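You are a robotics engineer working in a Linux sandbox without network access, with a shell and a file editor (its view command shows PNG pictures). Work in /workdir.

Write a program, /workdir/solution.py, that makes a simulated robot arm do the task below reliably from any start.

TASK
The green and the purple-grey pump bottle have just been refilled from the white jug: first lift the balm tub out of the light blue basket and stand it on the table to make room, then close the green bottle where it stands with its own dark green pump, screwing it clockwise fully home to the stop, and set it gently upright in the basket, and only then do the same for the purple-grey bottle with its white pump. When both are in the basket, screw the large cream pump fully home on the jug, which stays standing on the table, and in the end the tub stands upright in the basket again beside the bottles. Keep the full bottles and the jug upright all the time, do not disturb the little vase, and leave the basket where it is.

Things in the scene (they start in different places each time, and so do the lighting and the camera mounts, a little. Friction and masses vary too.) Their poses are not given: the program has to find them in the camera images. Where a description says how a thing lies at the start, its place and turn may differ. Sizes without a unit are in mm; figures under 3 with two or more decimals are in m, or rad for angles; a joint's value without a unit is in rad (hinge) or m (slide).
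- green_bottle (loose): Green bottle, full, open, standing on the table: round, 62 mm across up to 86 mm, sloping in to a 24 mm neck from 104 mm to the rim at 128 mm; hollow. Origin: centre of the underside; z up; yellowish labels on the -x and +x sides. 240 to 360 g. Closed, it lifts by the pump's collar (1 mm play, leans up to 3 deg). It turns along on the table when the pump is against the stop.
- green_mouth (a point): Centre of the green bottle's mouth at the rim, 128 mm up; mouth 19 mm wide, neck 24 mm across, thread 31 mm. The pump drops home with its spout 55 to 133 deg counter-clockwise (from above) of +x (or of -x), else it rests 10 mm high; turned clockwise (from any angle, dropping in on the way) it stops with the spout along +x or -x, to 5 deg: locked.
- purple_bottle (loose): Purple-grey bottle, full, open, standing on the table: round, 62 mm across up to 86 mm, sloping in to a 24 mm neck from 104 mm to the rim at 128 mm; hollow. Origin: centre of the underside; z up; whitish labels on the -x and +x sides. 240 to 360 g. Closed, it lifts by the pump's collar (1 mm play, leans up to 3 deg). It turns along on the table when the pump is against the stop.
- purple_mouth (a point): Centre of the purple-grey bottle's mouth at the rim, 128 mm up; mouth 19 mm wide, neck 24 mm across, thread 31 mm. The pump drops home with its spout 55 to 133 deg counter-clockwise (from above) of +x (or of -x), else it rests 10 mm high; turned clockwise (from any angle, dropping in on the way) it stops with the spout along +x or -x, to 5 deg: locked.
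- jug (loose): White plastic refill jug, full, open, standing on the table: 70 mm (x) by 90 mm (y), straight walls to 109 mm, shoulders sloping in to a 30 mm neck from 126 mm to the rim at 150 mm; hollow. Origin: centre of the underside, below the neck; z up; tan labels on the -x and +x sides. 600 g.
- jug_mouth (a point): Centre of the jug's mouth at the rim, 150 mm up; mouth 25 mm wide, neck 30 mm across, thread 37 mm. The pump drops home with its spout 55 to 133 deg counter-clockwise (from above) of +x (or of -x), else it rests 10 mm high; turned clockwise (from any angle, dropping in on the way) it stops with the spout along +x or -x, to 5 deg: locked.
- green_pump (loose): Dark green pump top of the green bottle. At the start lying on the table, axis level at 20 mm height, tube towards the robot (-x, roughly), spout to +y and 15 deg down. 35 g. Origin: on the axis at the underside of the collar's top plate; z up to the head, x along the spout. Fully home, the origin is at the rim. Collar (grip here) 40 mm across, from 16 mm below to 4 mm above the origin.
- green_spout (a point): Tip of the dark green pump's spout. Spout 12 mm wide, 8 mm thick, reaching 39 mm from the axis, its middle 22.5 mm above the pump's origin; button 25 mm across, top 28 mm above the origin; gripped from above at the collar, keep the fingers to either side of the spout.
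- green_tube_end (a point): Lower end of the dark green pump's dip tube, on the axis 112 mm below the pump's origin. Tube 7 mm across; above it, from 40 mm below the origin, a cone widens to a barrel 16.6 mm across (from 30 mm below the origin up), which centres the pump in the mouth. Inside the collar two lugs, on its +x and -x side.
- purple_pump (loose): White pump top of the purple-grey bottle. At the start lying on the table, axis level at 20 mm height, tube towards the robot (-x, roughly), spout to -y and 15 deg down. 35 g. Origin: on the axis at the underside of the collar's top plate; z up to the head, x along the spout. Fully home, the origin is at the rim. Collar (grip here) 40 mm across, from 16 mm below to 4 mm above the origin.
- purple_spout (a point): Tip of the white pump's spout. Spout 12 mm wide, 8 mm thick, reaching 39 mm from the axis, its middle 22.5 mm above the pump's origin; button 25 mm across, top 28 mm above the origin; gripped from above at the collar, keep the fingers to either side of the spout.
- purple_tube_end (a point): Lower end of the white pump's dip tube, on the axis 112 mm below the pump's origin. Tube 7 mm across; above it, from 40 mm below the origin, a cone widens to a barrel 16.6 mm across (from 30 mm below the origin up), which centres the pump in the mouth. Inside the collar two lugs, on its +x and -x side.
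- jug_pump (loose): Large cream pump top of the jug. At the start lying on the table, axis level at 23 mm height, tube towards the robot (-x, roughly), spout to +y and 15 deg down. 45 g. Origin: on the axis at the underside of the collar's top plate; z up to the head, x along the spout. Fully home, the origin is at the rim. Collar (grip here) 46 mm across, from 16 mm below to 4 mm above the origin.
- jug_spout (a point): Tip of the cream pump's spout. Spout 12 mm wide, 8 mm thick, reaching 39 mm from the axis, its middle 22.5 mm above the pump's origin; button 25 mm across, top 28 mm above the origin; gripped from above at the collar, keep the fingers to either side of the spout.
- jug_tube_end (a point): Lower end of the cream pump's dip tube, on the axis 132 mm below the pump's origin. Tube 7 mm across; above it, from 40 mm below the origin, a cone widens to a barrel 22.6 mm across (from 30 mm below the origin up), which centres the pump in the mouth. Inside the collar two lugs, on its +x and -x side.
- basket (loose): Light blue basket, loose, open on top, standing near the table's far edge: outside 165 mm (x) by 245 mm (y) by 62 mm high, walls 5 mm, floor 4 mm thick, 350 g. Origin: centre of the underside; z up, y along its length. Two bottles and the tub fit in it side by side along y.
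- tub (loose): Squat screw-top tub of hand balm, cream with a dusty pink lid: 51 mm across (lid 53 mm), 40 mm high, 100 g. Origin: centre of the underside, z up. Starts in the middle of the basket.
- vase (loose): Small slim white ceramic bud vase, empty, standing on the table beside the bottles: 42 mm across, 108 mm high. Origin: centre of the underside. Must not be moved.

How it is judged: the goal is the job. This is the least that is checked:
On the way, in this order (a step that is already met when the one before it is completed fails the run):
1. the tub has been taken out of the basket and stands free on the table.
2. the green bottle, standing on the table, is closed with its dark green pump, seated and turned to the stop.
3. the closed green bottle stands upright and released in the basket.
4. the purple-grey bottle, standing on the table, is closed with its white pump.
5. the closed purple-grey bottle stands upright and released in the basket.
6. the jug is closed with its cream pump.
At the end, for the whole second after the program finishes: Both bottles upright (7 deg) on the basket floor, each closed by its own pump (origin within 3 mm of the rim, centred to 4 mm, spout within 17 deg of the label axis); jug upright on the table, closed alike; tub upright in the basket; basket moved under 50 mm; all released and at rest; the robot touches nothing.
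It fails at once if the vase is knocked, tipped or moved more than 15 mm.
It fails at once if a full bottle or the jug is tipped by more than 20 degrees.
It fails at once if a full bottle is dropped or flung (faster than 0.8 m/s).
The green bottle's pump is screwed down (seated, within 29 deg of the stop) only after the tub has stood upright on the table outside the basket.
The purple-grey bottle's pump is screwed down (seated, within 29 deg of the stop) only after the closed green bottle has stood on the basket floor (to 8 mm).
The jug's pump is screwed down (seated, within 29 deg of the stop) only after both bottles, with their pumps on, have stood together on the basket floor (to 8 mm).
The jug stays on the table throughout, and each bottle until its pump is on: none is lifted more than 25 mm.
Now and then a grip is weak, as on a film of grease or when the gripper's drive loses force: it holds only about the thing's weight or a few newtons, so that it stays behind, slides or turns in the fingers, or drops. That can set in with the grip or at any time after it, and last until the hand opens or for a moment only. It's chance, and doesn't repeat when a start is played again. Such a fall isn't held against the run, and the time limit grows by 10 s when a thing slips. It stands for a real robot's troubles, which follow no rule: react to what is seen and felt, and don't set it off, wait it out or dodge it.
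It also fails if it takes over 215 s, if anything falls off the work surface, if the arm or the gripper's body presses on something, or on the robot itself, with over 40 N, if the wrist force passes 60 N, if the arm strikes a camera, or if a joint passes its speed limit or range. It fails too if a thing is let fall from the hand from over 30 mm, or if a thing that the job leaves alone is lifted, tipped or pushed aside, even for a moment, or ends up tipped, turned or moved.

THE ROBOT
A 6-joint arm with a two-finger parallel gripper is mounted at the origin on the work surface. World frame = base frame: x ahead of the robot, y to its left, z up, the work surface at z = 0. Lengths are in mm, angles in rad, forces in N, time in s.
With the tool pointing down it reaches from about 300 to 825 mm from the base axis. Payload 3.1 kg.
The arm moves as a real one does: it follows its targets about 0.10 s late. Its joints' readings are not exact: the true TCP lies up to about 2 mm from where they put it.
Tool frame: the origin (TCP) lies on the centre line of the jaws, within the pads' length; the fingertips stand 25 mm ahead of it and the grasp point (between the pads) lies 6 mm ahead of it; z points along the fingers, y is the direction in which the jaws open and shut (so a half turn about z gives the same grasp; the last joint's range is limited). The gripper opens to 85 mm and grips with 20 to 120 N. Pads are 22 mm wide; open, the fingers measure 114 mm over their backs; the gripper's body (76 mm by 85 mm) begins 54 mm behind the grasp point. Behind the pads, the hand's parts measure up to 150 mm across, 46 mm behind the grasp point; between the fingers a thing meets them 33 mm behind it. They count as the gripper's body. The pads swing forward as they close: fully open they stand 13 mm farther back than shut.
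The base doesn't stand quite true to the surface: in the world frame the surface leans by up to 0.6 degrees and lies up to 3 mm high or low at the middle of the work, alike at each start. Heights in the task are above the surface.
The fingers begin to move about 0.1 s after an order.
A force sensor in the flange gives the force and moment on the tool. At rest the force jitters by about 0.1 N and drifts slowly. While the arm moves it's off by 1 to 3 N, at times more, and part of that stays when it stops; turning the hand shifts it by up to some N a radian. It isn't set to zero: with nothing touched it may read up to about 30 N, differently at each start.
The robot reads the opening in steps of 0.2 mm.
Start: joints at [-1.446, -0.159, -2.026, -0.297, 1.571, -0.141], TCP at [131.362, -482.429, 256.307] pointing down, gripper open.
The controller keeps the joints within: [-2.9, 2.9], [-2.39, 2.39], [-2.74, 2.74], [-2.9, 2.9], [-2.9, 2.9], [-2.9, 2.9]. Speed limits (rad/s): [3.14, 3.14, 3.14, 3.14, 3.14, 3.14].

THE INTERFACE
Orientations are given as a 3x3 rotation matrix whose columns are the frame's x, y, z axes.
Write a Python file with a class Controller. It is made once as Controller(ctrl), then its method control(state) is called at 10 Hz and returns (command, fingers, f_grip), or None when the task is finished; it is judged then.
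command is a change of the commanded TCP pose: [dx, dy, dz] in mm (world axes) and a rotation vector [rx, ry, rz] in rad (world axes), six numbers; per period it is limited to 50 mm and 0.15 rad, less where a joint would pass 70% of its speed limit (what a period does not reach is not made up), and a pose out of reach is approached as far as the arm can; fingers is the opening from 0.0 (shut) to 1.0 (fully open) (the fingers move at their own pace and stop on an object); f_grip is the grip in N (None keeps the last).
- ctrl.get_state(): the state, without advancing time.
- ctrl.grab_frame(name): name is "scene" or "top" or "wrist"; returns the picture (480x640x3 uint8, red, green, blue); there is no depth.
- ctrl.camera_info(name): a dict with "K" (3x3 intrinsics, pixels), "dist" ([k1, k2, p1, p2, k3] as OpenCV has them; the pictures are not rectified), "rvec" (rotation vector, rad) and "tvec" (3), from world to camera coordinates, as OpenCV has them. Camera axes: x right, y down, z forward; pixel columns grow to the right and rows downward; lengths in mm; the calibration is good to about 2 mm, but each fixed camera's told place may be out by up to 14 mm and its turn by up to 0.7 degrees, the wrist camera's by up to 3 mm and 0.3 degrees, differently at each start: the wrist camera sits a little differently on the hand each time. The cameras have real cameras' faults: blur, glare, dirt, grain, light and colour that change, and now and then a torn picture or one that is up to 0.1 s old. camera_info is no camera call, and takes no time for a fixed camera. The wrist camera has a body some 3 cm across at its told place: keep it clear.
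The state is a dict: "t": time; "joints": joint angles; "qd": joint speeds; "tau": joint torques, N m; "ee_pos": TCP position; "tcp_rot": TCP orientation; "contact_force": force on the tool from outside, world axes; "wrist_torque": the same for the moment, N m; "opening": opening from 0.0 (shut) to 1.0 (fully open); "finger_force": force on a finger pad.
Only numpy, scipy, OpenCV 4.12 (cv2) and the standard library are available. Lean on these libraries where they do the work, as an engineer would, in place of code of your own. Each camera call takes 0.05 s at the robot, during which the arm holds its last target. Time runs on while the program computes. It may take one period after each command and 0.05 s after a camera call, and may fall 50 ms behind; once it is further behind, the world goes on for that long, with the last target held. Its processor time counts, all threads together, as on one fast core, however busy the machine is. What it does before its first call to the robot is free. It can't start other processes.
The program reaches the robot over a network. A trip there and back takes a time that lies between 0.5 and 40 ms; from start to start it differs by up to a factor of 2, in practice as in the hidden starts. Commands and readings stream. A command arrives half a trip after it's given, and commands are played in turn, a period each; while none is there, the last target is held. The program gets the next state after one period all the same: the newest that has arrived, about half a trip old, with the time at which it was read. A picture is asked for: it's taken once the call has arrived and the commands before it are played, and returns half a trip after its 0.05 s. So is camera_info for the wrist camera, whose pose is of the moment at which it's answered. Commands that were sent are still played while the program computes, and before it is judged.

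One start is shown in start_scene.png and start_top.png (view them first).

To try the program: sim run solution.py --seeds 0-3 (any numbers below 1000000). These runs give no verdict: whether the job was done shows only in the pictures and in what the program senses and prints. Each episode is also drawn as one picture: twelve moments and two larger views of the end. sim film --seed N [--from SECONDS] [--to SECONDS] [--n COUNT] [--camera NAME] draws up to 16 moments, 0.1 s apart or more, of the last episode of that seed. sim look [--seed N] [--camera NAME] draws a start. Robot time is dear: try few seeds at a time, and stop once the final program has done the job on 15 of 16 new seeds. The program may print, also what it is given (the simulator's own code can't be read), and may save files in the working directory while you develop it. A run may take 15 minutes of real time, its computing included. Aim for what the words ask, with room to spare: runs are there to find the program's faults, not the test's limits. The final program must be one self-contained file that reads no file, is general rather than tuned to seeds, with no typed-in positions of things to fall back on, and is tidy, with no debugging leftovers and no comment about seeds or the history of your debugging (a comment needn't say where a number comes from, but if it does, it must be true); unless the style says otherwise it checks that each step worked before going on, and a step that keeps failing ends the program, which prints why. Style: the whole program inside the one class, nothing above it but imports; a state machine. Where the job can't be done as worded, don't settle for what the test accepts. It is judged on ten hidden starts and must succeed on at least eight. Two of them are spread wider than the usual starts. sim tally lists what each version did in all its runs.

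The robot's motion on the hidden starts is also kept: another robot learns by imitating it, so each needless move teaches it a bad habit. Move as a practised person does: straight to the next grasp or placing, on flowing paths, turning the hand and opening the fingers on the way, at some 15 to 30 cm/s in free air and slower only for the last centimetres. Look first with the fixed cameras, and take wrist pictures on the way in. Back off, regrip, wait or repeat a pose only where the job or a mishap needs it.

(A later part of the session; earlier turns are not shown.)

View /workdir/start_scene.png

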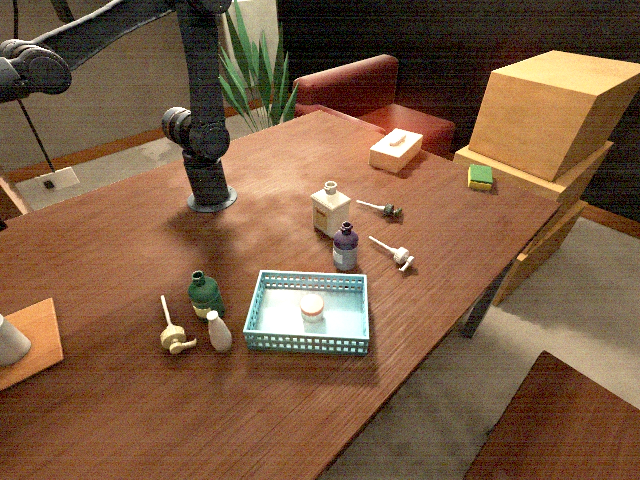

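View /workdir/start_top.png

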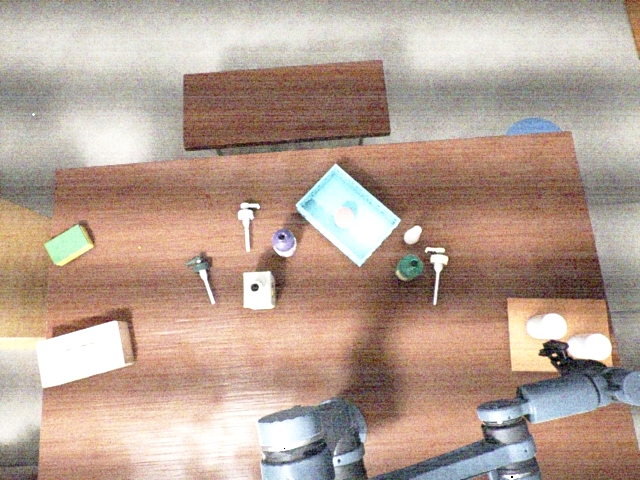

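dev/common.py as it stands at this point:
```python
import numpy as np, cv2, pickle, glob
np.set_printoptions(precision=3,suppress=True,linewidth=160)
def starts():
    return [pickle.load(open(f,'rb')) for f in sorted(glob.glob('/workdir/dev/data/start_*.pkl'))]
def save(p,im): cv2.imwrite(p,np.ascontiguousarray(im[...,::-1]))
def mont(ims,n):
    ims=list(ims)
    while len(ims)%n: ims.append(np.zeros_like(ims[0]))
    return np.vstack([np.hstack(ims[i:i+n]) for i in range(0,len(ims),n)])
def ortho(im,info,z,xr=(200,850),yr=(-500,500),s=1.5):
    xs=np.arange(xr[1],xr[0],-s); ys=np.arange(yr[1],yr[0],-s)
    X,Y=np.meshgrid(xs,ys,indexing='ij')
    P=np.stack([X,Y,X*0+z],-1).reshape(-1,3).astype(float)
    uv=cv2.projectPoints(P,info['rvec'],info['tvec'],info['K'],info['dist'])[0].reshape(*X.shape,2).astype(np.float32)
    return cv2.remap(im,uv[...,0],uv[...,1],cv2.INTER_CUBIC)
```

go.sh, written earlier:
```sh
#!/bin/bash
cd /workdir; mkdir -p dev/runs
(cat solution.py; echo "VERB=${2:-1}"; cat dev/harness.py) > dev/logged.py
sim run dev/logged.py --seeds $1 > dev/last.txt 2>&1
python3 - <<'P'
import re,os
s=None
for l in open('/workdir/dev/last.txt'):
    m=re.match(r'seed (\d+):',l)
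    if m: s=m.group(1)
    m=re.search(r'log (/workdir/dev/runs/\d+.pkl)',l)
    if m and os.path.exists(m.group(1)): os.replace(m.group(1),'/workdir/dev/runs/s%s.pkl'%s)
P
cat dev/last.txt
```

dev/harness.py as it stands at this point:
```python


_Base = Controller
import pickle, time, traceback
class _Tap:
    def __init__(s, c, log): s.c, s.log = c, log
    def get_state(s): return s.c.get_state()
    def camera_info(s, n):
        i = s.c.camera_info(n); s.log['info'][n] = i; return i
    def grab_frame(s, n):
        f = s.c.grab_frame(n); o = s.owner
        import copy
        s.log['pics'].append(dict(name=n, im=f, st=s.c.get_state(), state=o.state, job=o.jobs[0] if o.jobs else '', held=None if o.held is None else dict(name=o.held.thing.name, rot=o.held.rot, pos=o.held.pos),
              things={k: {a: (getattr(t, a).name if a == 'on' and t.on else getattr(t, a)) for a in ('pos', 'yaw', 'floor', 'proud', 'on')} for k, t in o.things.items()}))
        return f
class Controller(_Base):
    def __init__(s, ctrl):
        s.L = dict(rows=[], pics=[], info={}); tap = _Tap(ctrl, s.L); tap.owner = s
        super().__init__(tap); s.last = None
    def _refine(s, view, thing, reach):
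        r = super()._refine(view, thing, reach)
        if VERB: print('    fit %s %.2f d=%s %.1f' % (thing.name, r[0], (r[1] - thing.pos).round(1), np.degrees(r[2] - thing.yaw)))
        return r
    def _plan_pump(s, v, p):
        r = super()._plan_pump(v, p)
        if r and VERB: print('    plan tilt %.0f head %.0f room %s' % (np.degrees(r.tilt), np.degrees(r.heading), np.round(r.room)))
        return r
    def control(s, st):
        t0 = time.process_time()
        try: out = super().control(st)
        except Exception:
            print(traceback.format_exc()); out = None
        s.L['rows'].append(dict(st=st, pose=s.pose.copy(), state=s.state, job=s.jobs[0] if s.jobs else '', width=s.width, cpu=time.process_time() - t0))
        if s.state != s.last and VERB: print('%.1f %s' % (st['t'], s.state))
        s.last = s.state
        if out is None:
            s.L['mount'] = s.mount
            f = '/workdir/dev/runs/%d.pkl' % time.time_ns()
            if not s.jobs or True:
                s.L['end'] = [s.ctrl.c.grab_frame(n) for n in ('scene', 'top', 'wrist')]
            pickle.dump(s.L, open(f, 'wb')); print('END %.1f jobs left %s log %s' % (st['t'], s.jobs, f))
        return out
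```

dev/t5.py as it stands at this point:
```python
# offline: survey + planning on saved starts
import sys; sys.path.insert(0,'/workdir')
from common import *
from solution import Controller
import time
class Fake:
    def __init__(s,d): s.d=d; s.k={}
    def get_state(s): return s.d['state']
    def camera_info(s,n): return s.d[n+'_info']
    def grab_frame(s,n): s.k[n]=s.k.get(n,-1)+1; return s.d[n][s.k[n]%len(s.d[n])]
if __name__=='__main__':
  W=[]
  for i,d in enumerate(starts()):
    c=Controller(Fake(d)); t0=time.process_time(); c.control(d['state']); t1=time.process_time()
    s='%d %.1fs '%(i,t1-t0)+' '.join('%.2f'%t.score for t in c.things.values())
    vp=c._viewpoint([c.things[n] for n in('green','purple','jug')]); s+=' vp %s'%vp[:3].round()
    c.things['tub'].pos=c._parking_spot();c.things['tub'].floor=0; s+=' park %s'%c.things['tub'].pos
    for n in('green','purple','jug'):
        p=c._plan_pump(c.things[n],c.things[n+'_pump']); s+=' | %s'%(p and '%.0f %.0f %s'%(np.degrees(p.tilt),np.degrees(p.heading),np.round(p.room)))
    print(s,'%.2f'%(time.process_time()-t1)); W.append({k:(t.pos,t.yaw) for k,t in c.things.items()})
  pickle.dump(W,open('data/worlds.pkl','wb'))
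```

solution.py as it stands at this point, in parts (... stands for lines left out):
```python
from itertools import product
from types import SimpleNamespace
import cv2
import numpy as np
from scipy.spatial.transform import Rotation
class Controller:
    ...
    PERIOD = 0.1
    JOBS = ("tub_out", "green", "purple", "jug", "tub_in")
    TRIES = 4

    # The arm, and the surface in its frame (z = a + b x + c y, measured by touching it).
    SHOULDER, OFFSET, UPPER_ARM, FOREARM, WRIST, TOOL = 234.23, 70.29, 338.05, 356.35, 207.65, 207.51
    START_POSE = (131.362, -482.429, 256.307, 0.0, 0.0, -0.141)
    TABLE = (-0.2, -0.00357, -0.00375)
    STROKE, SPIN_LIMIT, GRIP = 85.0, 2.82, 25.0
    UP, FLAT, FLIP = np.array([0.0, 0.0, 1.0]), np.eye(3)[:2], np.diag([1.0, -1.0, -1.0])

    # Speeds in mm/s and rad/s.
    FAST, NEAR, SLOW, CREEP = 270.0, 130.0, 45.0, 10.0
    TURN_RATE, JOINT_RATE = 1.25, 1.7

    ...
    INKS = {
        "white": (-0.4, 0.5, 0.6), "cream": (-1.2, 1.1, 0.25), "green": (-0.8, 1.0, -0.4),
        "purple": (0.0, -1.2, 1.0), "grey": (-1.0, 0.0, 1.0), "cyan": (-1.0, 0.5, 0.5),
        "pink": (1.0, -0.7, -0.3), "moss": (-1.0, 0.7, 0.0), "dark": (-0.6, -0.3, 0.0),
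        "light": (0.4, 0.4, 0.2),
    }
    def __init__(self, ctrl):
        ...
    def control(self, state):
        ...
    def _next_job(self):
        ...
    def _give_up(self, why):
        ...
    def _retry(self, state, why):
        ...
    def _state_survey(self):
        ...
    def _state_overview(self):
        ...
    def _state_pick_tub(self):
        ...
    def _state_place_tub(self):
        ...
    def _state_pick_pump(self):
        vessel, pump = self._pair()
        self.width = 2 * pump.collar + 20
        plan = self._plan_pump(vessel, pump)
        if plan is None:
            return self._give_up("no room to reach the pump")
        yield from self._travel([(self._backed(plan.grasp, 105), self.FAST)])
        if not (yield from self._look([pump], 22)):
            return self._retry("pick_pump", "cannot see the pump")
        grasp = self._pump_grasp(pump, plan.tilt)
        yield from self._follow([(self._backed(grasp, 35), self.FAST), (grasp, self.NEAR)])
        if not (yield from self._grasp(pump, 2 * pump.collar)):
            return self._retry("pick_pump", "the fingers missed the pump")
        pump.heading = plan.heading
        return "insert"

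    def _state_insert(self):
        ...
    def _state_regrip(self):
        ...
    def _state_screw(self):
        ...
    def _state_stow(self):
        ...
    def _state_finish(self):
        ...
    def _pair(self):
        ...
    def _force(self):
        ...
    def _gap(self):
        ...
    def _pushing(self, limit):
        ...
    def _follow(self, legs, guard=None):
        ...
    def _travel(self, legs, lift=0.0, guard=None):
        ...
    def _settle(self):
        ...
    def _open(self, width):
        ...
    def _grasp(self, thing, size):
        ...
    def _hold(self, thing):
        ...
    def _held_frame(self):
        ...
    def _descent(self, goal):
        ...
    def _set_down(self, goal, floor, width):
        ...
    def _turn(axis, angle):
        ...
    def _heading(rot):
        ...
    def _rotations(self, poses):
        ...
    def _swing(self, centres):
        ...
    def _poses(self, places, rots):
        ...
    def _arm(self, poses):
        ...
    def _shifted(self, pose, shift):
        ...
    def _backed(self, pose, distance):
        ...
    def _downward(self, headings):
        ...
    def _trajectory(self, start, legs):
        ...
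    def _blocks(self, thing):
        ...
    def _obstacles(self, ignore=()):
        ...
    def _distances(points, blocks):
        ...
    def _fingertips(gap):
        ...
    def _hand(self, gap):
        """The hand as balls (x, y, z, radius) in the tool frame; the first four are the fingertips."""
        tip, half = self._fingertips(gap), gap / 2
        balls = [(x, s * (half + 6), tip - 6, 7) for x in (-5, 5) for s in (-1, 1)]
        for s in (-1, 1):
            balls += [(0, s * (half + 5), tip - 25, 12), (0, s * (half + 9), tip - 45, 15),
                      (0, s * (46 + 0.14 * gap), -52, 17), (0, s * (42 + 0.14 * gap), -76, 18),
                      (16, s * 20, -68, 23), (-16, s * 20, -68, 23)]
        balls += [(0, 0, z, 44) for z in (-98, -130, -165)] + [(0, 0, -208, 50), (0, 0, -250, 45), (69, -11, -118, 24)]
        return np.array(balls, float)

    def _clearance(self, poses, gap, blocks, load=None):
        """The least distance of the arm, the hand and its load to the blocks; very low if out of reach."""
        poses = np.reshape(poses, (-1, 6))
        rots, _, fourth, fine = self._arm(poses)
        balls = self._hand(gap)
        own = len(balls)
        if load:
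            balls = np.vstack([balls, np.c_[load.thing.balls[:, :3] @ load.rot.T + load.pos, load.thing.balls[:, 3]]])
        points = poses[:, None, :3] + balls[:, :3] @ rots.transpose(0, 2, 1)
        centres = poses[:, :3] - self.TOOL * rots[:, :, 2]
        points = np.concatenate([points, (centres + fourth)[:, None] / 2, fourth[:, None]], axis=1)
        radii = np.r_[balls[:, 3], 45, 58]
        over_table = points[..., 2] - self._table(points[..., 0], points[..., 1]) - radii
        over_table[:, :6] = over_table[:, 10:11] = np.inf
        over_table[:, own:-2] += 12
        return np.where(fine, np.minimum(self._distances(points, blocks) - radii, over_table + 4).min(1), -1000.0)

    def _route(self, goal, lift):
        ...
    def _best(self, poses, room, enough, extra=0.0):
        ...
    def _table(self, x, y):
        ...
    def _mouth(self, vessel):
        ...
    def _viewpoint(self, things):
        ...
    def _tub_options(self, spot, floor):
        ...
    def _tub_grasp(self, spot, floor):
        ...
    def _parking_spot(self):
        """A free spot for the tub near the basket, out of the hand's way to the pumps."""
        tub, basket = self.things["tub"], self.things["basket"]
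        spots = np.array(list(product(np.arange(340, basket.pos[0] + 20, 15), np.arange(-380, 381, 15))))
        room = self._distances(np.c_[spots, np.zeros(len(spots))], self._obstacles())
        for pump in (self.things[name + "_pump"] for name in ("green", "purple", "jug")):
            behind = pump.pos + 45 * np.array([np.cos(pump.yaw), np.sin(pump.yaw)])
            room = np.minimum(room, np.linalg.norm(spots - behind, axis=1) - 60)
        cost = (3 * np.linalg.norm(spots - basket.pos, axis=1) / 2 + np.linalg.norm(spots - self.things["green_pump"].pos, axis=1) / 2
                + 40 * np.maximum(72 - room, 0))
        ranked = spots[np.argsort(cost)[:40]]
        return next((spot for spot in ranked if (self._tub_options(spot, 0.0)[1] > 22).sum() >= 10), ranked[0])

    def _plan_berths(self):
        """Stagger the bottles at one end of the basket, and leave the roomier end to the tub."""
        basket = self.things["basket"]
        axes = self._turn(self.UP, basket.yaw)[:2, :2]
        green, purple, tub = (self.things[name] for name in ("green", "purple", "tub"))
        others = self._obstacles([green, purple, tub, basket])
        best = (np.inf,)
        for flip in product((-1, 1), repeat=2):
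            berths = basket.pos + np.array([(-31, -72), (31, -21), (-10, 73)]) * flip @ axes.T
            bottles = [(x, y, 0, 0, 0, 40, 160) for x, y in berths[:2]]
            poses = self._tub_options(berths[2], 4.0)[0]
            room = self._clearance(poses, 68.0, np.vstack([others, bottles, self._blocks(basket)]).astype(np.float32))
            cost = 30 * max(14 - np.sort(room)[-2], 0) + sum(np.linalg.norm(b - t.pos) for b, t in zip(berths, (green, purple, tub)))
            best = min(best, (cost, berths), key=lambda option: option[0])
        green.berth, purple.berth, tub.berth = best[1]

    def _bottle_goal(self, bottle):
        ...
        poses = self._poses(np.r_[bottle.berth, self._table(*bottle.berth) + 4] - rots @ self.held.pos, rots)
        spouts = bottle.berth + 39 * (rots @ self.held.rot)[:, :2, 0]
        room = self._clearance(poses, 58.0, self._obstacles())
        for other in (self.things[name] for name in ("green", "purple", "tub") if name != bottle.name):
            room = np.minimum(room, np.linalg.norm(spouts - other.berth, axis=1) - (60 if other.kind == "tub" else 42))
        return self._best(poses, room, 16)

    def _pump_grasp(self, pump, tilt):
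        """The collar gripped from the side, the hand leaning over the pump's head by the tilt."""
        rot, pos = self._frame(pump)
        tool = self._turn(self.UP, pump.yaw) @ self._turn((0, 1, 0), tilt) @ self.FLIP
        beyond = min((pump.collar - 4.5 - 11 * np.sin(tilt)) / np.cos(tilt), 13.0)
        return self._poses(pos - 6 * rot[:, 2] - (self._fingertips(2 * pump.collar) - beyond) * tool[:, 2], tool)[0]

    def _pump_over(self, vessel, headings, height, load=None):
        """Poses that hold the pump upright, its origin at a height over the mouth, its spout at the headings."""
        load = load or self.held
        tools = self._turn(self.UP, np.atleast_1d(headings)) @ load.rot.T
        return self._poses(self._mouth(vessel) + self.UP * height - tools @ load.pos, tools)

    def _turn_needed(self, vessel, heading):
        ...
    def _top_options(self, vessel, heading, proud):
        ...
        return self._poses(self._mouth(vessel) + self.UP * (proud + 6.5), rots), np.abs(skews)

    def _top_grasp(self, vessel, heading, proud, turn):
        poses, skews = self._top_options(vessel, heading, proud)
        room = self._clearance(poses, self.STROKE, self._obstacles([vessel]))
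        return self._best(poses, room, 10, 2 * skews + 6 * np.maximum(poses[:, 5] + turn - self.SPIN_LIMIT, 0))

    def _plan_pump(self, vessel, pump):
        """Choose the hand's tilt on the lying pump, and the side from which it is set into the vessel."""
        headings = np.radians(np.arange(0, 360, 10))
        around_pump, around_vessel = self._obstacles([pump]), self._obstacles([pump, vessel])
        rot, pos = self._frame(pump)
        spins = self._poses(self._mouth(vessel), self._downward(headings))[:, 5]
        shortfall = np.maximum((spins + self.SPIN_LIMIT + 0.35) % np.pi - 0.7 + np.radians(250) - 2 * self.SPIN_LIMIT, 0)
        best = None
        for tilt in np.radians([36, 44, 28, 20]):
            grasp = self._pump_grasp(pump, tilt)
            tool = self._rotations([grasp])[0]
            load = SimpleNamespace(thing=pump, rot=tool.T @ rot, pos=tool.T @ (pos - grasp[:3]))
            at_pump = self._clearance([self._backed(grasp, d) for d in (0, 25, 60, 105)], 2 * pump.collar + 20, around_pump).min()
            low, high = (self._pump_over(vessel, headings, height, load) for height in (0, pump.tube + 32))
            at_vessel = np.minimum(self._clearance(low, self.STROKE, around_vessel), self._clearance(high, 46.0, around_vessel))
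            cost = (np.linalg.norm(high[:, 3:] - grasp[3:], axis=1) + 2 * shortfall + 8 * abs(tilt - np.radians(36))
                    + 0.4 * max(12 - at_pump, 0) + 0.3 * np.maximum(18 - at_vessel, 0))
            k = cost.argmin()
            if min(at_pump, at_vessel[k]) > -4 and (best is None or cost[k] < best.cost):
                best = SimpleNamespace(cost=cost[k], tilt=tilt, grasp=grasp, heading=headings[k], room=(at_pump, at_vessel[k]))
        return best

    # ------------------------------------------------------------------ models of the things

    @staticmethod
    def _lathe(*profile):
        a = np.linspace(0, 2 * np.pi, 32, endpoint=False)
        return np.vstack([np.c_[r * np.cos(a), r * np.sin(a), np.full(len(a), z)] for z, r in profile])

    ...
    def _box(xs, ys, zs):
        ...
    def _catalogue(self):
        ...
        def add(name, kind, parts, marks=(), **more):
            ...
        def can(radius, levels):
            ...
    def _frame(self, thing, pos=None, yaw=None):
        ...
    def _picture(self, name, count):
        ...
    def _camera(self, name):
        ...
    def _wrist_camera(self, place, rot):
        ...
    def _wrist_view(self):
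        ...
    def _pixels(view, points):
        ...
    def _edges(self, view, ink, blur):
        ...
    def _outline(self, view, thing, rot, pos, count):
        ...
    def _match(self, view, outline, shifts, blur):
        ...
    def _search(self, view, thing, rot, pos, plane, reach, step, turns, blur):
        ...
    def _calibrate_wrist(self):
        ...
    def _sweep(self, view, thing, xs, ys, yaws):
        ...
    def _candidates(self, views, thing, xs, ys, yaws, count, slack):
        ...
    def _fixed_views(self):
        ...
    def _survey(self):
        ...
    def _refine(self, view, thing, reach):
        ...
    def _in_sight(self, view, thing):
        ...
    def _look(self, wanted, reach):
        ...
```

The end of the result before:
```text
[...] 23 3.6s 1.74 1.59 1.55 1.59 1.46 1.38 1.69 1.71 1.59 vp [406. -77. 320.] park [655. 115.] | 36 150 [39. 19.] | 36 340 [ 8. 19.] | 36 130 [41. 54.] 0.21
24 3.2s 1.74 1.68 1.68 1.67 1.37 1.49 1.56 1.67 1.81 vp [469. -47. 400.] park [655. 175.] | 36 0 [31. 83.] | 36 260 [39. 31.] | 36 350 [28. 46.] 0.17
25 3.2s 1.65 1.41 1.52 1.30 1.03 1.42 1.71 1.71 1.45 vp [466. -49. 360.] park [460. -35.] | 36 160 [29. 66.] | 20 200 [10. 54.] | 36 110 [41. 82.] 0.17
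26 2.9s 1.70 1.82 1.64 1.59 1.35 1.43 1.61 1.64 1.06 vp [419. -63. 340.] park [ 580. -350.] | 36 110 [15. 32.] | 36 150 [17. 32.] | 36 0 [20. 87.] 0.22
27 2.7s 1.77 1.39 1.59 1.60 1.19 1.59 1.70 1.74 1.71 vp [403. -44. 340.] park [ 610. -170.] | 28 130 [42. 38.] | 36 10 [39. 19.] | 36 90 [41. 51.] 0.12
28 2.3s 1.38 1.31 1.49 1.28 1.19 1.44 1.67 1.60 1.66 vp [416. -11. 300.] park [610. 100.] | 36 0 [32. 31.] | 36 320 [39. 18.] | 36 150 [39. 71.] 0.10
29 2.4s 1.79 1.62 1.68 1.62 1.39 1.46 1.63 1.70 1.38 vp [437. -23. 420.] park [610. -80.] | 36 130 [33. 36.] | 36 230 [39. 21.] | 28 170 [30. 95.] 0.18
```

```bash
cd /workdir; time dev/go.sh 2
```

```text
seed 2: stopped at 41.82 s: the arm or the gripper's body pressed on something with over 40 N (gripper body on basket_c2) (41.82 s, 2.48 s of it while the program computed)
  peaks (forces smoothed over 0.04 s; joint_speed as a share of its limit): {'wrist_N': 57.81, 'joint_speed': 0.44}
  printed:
    0.0 survey
    3.2 overview
        fit green 0.72 d=[-12.   -1.5] 0.0
        fit purple 0.73 d=[-1.  1.] 0.0
        fit jug 0.51 d=[-1.5 -3. ] -1.5
        fit vase 0.91 d=[-1.5  2. ] 0.0
    5.9 pick_tub
        fit tub 0.91 d=[0.  0.5] 0.0
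    9.4 place_tub
        plan tilt 36 head 330 room [12. 36.]
    11.2 pick_pump
        fit green_pump 0.66 d=[ 3. -6.] 0.0
    15.3 insert
    21.5 regrip
    27.9 screw
    33.7 stow
        plan tilt 28 head 220 room [-3. 28.]
    37.6 pick_pump
        fit purple_pump 0.78 d=[-3.5  2.5] 2.2
seed 2 drawn, picture: /workdir/pics/film_34_2.png
1 run

real	2m37.999s
user	0m0.203s
sys	0m0.067s
```

View /workdir/pics/film_34_2.png

```bash
cd /workdir; sim film --seed 2 --from 38 --to 42 --n 6; ls dev/runs
```

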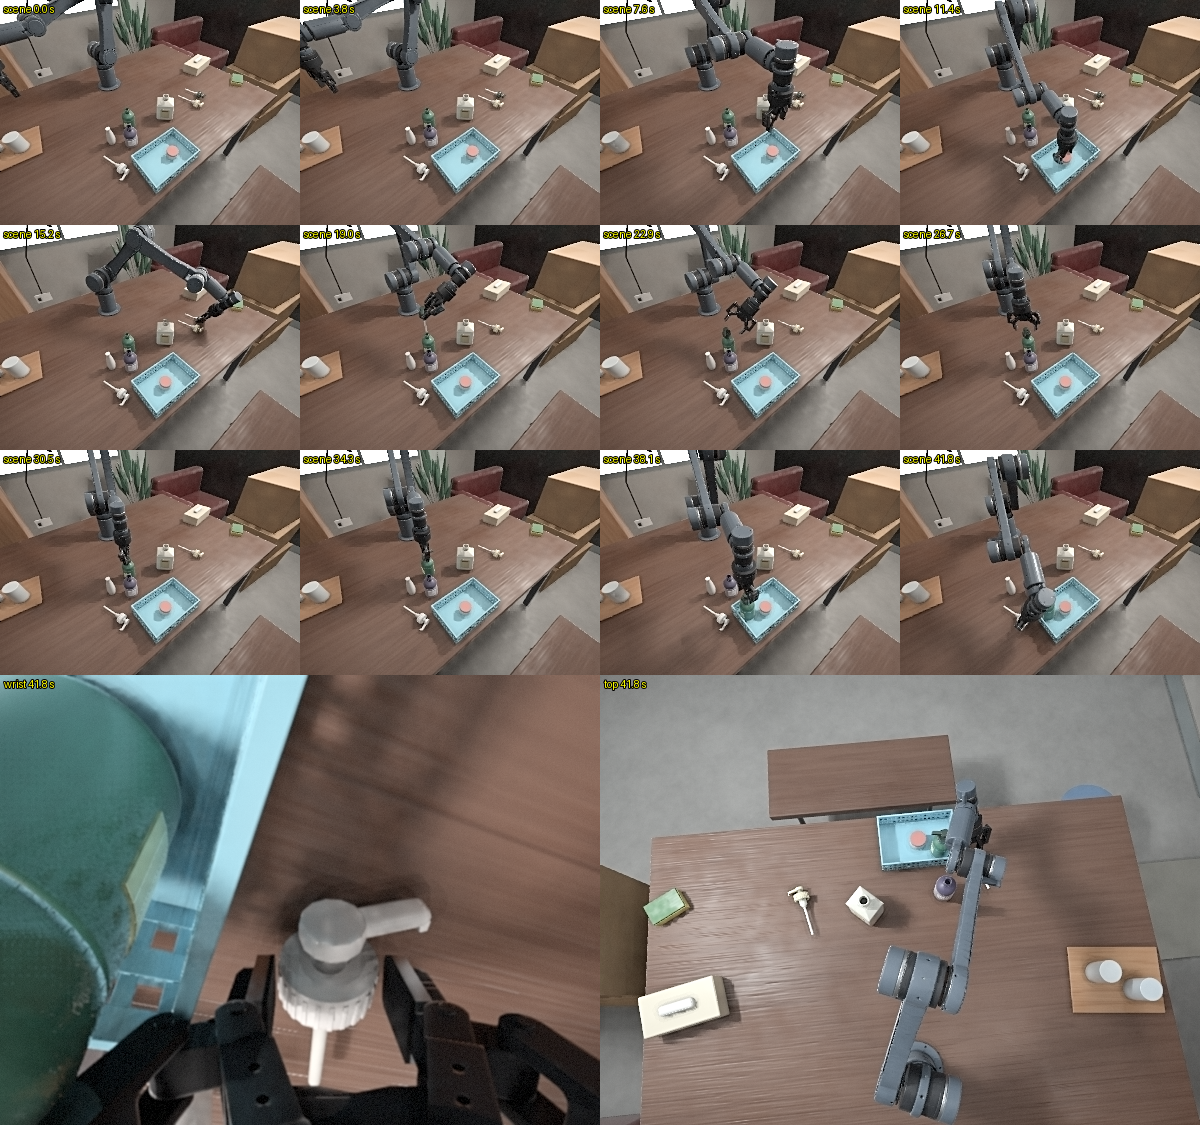

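```text
picture: /workdir/pics/part_0_2.png
```

```bash
cd /workdir; python3 - <<'E'
import re
s=open('solution.py').read()
def sub(a,b,new):
    global s
    i=s.index(a); j=s.index(b,i); s=s[:i]+new+s[j:]
sub('    def _pump_grasp(self','    def _pump_over','''    def _pump_grasps(self, pump, blocks):
        """Side grips on a lying pump's collar, the hand leaning over its head (tilt) and to one side (roll).

        Returns the poses, the room on the way in to each, and how awkward each is.
        """
        tilts, rolls = np.radians(list(product((44, 36, 28, 20, 12, 4), (0, -6, 6, -11, 11)))).T
        rot, pos = self._frame(pump)
        tools = self._turn(self.UP, pump.yaw) @ self._turn((1, 0, 0), rolls) @ self._turn((0, 1, 0), tilts) @ self.FLIP
        depth = pump.collar - 4.0 - (pump.collar + 10) * np.abs(np.sin(rolls))
        beyond = np.minimum((depth - 11 * np.sin(tilts)) / np.cos(tilts), 13.0)
        places = pos - 6 * rot[:, 2] - (self._fingertips(2 * pump.collar) - beyond)[:, None] * tools[:, :, 2]
        way_in = np.vstack([self._poses(places - back * tools[:, :, 2], tools) for back in (0, 15, 30, 50, 75, 105)])
        room = self._clearance(way_in, 2 * pump.collar + self.SLACK, blocks).reshape(6, -1).min(0)
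        awkward = 7 * np.abs(tilts - np.radians(36)) + 12 * np.abs(rolls) + 0.5 * np.maximum(11 - room, 0) + 2 * np.maximum(4 - room, 0)
        return way_in[:len(tilts)], room, awkward + 10 * (beyond < 5.5)

''')
sub('    def _plan_pump(self','    # ------------------------------------------------------------------ models','''    def _plan_pump(self, vessel, pump, near=None):
        """Choose the grip on the lying pump together with the side from which it is set into the vessel."""
        headings = np.radians(np.arange(0, 360, 10))
        around_vessel = self._obstacles([pump, vessel])
        rot, pos = self._frame(pump)
        spins = self._poses(self._mouth(vessel), self._downward(headings))[:, 5]
        shortfall = np.maximum((spins + self.SPIN_LIMIT + 0.35) % np.pi - 0.7 + np.radians(250) - 2 * self.SPIN_LIMIT, 0)
        grasps, rooms, awkward = self._pump_grasps(pump, self._obstacles([pump]))
        if near is not None:
            awkward = awkward + 6 * np.linalg.norm(grasps[:, 3:] - near[3:], axis=1)
        best = None
        for g in np.argsort(awkward)[:12]:
            if best and awkward[g] + 1.5 > best.cost:
                break
            tool = self._rotations([grasps[g]])[0]
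            load = SimpleNamespace(thing=pump, rot=tool.T @ rot, pos=tool.T @ (pos - grasps[g][:3]))
            low, high = (self._pump_over(vessel, headings, height, load) for height in (0, pump.tube + 32))
            room = np.minimum(self._clearance(low, self.STROKE, around_vessel), self._clearance(high, 46.0, around_vessel))
            cost = awkward[g] + np.linalg.norm(high[:, 3:] - grasps[g][3:], axis=1) + 1.5 * shortfall + 0.3 * np.maximum(18 - room, 0)
            k = cost.argmin()
            if min(rooms[g], room[k]) > 0 and (best is None or cost[k] < best.cost):
                best = SimpleNamespace(cost=cost[k], grasp=grasps[g], heading=headings[k], room=(rooms[g], room[k]), g=g)
        return best

''')
s=s.replace('STROKE, SPIN_LIMIT, GRIP = 85.0, 2.82, 25.0','STROKE, SLACK, SPIN_LIMIT, GRIP = 85.0, 16.0, 2.82, 25.0')
s=s.replace('self.width = 2 * pump.collar + 20\n','self.width = 2 * pump.collar + self.SLACK\n')
s=s.replace('''        grasp = self._pump_grasp(pump, plan.tilt)
        yield from self._follow([(self._backed(grasp, 35), self.FAST), (grasp, self.NEAR)])
''','''        plan = self._plan_pump(vessel, pump, plan.grasp)
        if plan is None:
            return self._give_up("no room to reach the pump")
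        yield from self._follow([(self._backed(plan.grasp, 65), self.FAST), (plan.grasp, self.NEAR)])
''')
s=s.replace('''        room = self._distances(np.c_[spots, np.zeros(len(spots))], self._obstacles())
''','''        whole = (*basket.pos, basket.yaw, 82.5, 122.5, 0, 62)
        room = self._distances(np.c_[spots, np.zeros(len(spots))], np.vstack([self._obstacles(), whole]))
''')
s=s.replace('''            best = min(best, (cost, berths), key=lambda option: option[0])
''','''            for count, name in ((1, "purple_pump"), (2, "jug_pump")):
                pump = self.things[name]
                cost += 40 * self._pump_grasps(pump, np.vstack([self._obstacles([pump]), bottles[:count]]).astype(np.float32))[2].min()
            best = min(best, (cost, berths), key=lambda option: option[0])
''')
s=s.replace('''        own = len(balls)
''','''        own = len(balls)
''').replace('''        over_table[:, :6] = over_table[:, 10:11] = np.inf
''','''        over_table[:, :6] = np.inf
''').replace('''        balls = [(x, s * (half + 6), tip - 6, 7) for x in (-5, 5) for s in (-1, 1)]
''','''        balls = [(x, s * (half + 5), tip - 6, 7) for x in (-5, 5) for s in (-1, 1)] + [(0, s * (half + 5), tip - 25, 12) for s in (-1, 1)]
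''').replace('[(0, s * (half + 5), tip - 25, 12), (0, s * (half + 9)','[(0, s * (half + 9)').replace('the first four are the fingertips','the first six are the pads')
open('solution.py','w').write(s)
h=open('dev/harness.py').read()
h=h.replace("s.log['pics'].append(dict(","s.put('pic',dict(").replace("s.log['info'][n] = i","s.put('info',(n,i))")
h=h.replace("    def get_state(s)","    def put(s,k,v): pickle.dump((k,v),s.log); s.log.flush()\n    def get_state(s)")
h=h.replace("s.L = dict(rows=[], pics=[], info={}); tap","f = '/workdir/dev/runs/%d.pkl' % time.time_ns(); print('log', f); s.L = open(f,'wb'); tap")
h=h.replace("s.L['rows'].append(dict(","s.ctrl.put('row',dict(")
h=h[:h.index("            s.L['mount']")]+'''            for n in ('scene', 'top', 'wrist'): s.ctrl.put('end', s.ctrl.c.grab_frame(n))
            print('END %.1f jobs left %s' % (st['t'], s.jobs))
        return out
    def _calibrate_wrist(s):
        super()._calibrate_wrist(); s.ctrl.put('mount', s.mount)
'''
h=h.replace("def _plan_pump(s, v, p):\n        r = super()._plan_pump(v, p)","def _plan_pump(s, v, p, near=None):\n        r = super()._plan_pump(v, p, near)").replace("plan tilt %.0f head %.0f room %s' % (np.degrees(r.tilt),","plan tilt %d roll %d head %.0f room %s' % (44-8*(r.g//5), r.g%5,")
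open('dev/harness.py','w').write(h)
E
cat >> dev/common.py <<'E'
def run(seed):
    L=dict(row=[],pic=[],info=[],end=[],mount=[]);f=open('/workdir/dev/runs/s%s.pkl'%seed,'rb')
    while True:
        try: k,v=pickle.load(f)
        except Exception: break
        L.setdefault(k,[]).append(v)
    return L
E
cat > dev/t6.py <<'E'
import sys; sys.path.insert(0,'/workdir')
from common import *
from solution import Controller
import time
for i,w in enumerate(pickle.load(open('data/worlds.pkl','rb'))):
    c=Controller(None);c.pose=np.array(c.START_POSE);T=c.things
    for k,(p,y) in w.items(): T[k].pos,T[k].yaw=p,y
    T['tub'].pos=T['basket'].pos;t0=time.process_time()
    T['tub'].pos=c._parking_spot();T['tub'].floor=0; s='%d park %s'%(i,T['tub'].pos)
    for n in('green','purple','jug'):
        p=c._plan_pump(T[n],T[n+'_pump']); s+=' | %s'%(p and '%d/%d %.0f %s'%(44-8*(p.g//5),p.g%5,np.degrees(p.heading),np.round(p.room)))
        if n=='green': c._plan_berths()
        if n!='jug': T[n].pos=T[n].berth;T[n].floor=4
        T[n+'_pump'].on=T[n];T[n+'_pump'].pos=T[n].pos
    print(s,'tub',c._tub_options(T['tub'].berth,4.)[1].max().round(),'%.2f'%(time.process_time()-t0))
E
cd dev; OMP_NUM_THREADS=1 python3 t6.py
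```

```text
0 park [ 640. -110.] | 28/0 140 [23. 61.] | 28/0 220 [40. 43.] | 20/0 100 [ 4. 78.] tub 13.0 0.24
1 park [ 625. -320.] | 28/0 130 [15. 33.] | 36/0 230 [33. 26.] | 36/0 20 [ 40. 143.] tub 13.0 0.23
2 park [ 550. -200.] | 36/0 10 [26. 60.] | 36/0 340 [38. 35.] | 36/0 330 [40. 76.] tub 13.0 0.22
3 park [550. -20.] | 36/0 340 [12. 43.] | 28/4 210 [ 6. 30.] | 36/0 120 [40. 94.] tub 13.0 0.22
4 park [655.  70.] | 28/0 0 [10. 18.] | 36/0 270 [38. 47.] | 36/0 110 [40. 81.] tub 13.0 0.18
5 park [445. -35.] | 28/2 120 [13. 45.] | 36/0 210 [38. 61.] | 36/0 130 [40. 89.] tub 13.0 0.19
6 park [ 610. -185.] | 36/0 330 [30. 52.] | 28/0 200 [40. 18.] | 36/0 150 [40. 67.] tub 13.0 0.22
7 park [415. -65.] | 36/0 0 [20. 30.] | 12/4 320 [13. 30.] | 36/0 0 [ 40. 111.] tub 13.0 0.20
8 park [ 535. -245.] | 36/0 120 [38. 31.] | 36/0 330 [38. 24.] | 28/0 10 [ 43. 147.] tub 13.0 0.21
9 park [670. 175.] | 36/0 0 [38. 78.] | 28/0 340 [40. 53.] | 36/0 330 [40. 88.] tub 13.0 0.20
10 park [430. 115.] | 28/0 90 [35. 19.] | 36/0 260 [38. 86.] | 36/0 330 [40. 94.] tub 13.0 0.20
11 park [ 535. -155.] | 28/0 110 [40. 47.] | 36/0 20 [38. 77.] | 36/0 340 [40. 87.] tub 13.0 0.21
12 park [400. 100.] | 36/0 100 [38. 20.] | 28/1 260 [11. 75.] | 36/0 100 [40. 44.] tub 13.0 0.20
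13 park [445. 205.] | 36/0 100 [36. 19.] | 36/0 330 [29. 46.] | 28/0 330 [43. 74.] tub 13.0 0.19
14 park [610.  85.] | 12/4 340 [ 2. 26.] | 36/0 210 [34. 54.] | 28/0 350 [43. 90.] tub 13.0 0.22
15 park [460.  55.] | 36/0 120 [38. 66.] | 36/2 330 [13. 33.] | 36/0 20 [ 40. 155.] tub 12.0 0.19
16 park [ 640. -170.] | 28/3 330 [ 7. 40.] | 28/4 350 [ 4. 65.] | 36/0 130 [29. 73.] tub 13.0 0.21
17 park [415. 160.] | 36/0 120 [31. 32.] | 36/0 170 [18. 43.] | 36/0 320 [40. 40.] tub 13.0 0.19
18 park [445. -65.] | 36/0 110 [38. 35.] | 28/0 340 [40. 55.] | 36/0 10 [ 40. 158.] tub 13.0 0.14
19 park [400. 190.] | 28/0 140 [40. 47.] | 36/0 210 [38. 41.] | 36/0 320 [40. 36.] tub 13.0 0.12
20 park [535. 160.] | 36/0 0 [38. 84.] | 36/0 210 [38. 41.] | 28/0 120 [43. 22.] tub 13.0 0.09
21 park [ 580. -185.] | 36/0 20 [38. 80.] | 36/0 320 [38. 68.] | 36/0 150 [40. 55.] tub 13.0 0.11
22 park [ 550. -140.] | 36/0 140 [31. 30.] | 36/0 320 [38. 70.] | 36/0 340 [40. 73.] tub 13.0 0.11
23 park [655. 115.] | 36/0 150 [38. 19.] | 36/0 340 [10. 49.] | 36/0 130 [41. 54.] tub 12.0 0.11
24 park [655. 175.] | 36/0 0 [31. 83.] | 36/0 260 [38. 42.] | 36/0 350 [ 40. 102.] tub 13.0 0.10
25 park [460. -35.] | 36/0 160 [28. 66.] | 36/0 210 [30. 58.] | 36/0 110 [40. 72.] tub 13.0 0.10
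26 park [ 580. -350.] | 36/0 110 [14. 32.] | 36/0 150 [17. 24.] | 36/0 0 [30. 87.] tub 13.0 0.12
27 park [610.  85.] | 28/0 130 [40. 38.] | 36/0 10 [ 38. 109.] | 36/0 90 [40. 52.] tub 13.0 0.11
28 park [610. 100.] | 36/0 0 [32. 32.] | 36/0 320 [38. 18.] | 36/0 150 [39. 81.] tub 13.0 0.11
29 park [610. -80.] | 36/0 130 [33. 35.] | 36/0 230 [38. 23.] | 28/0 170 [31. 59.] tub 13.0 0.11
```

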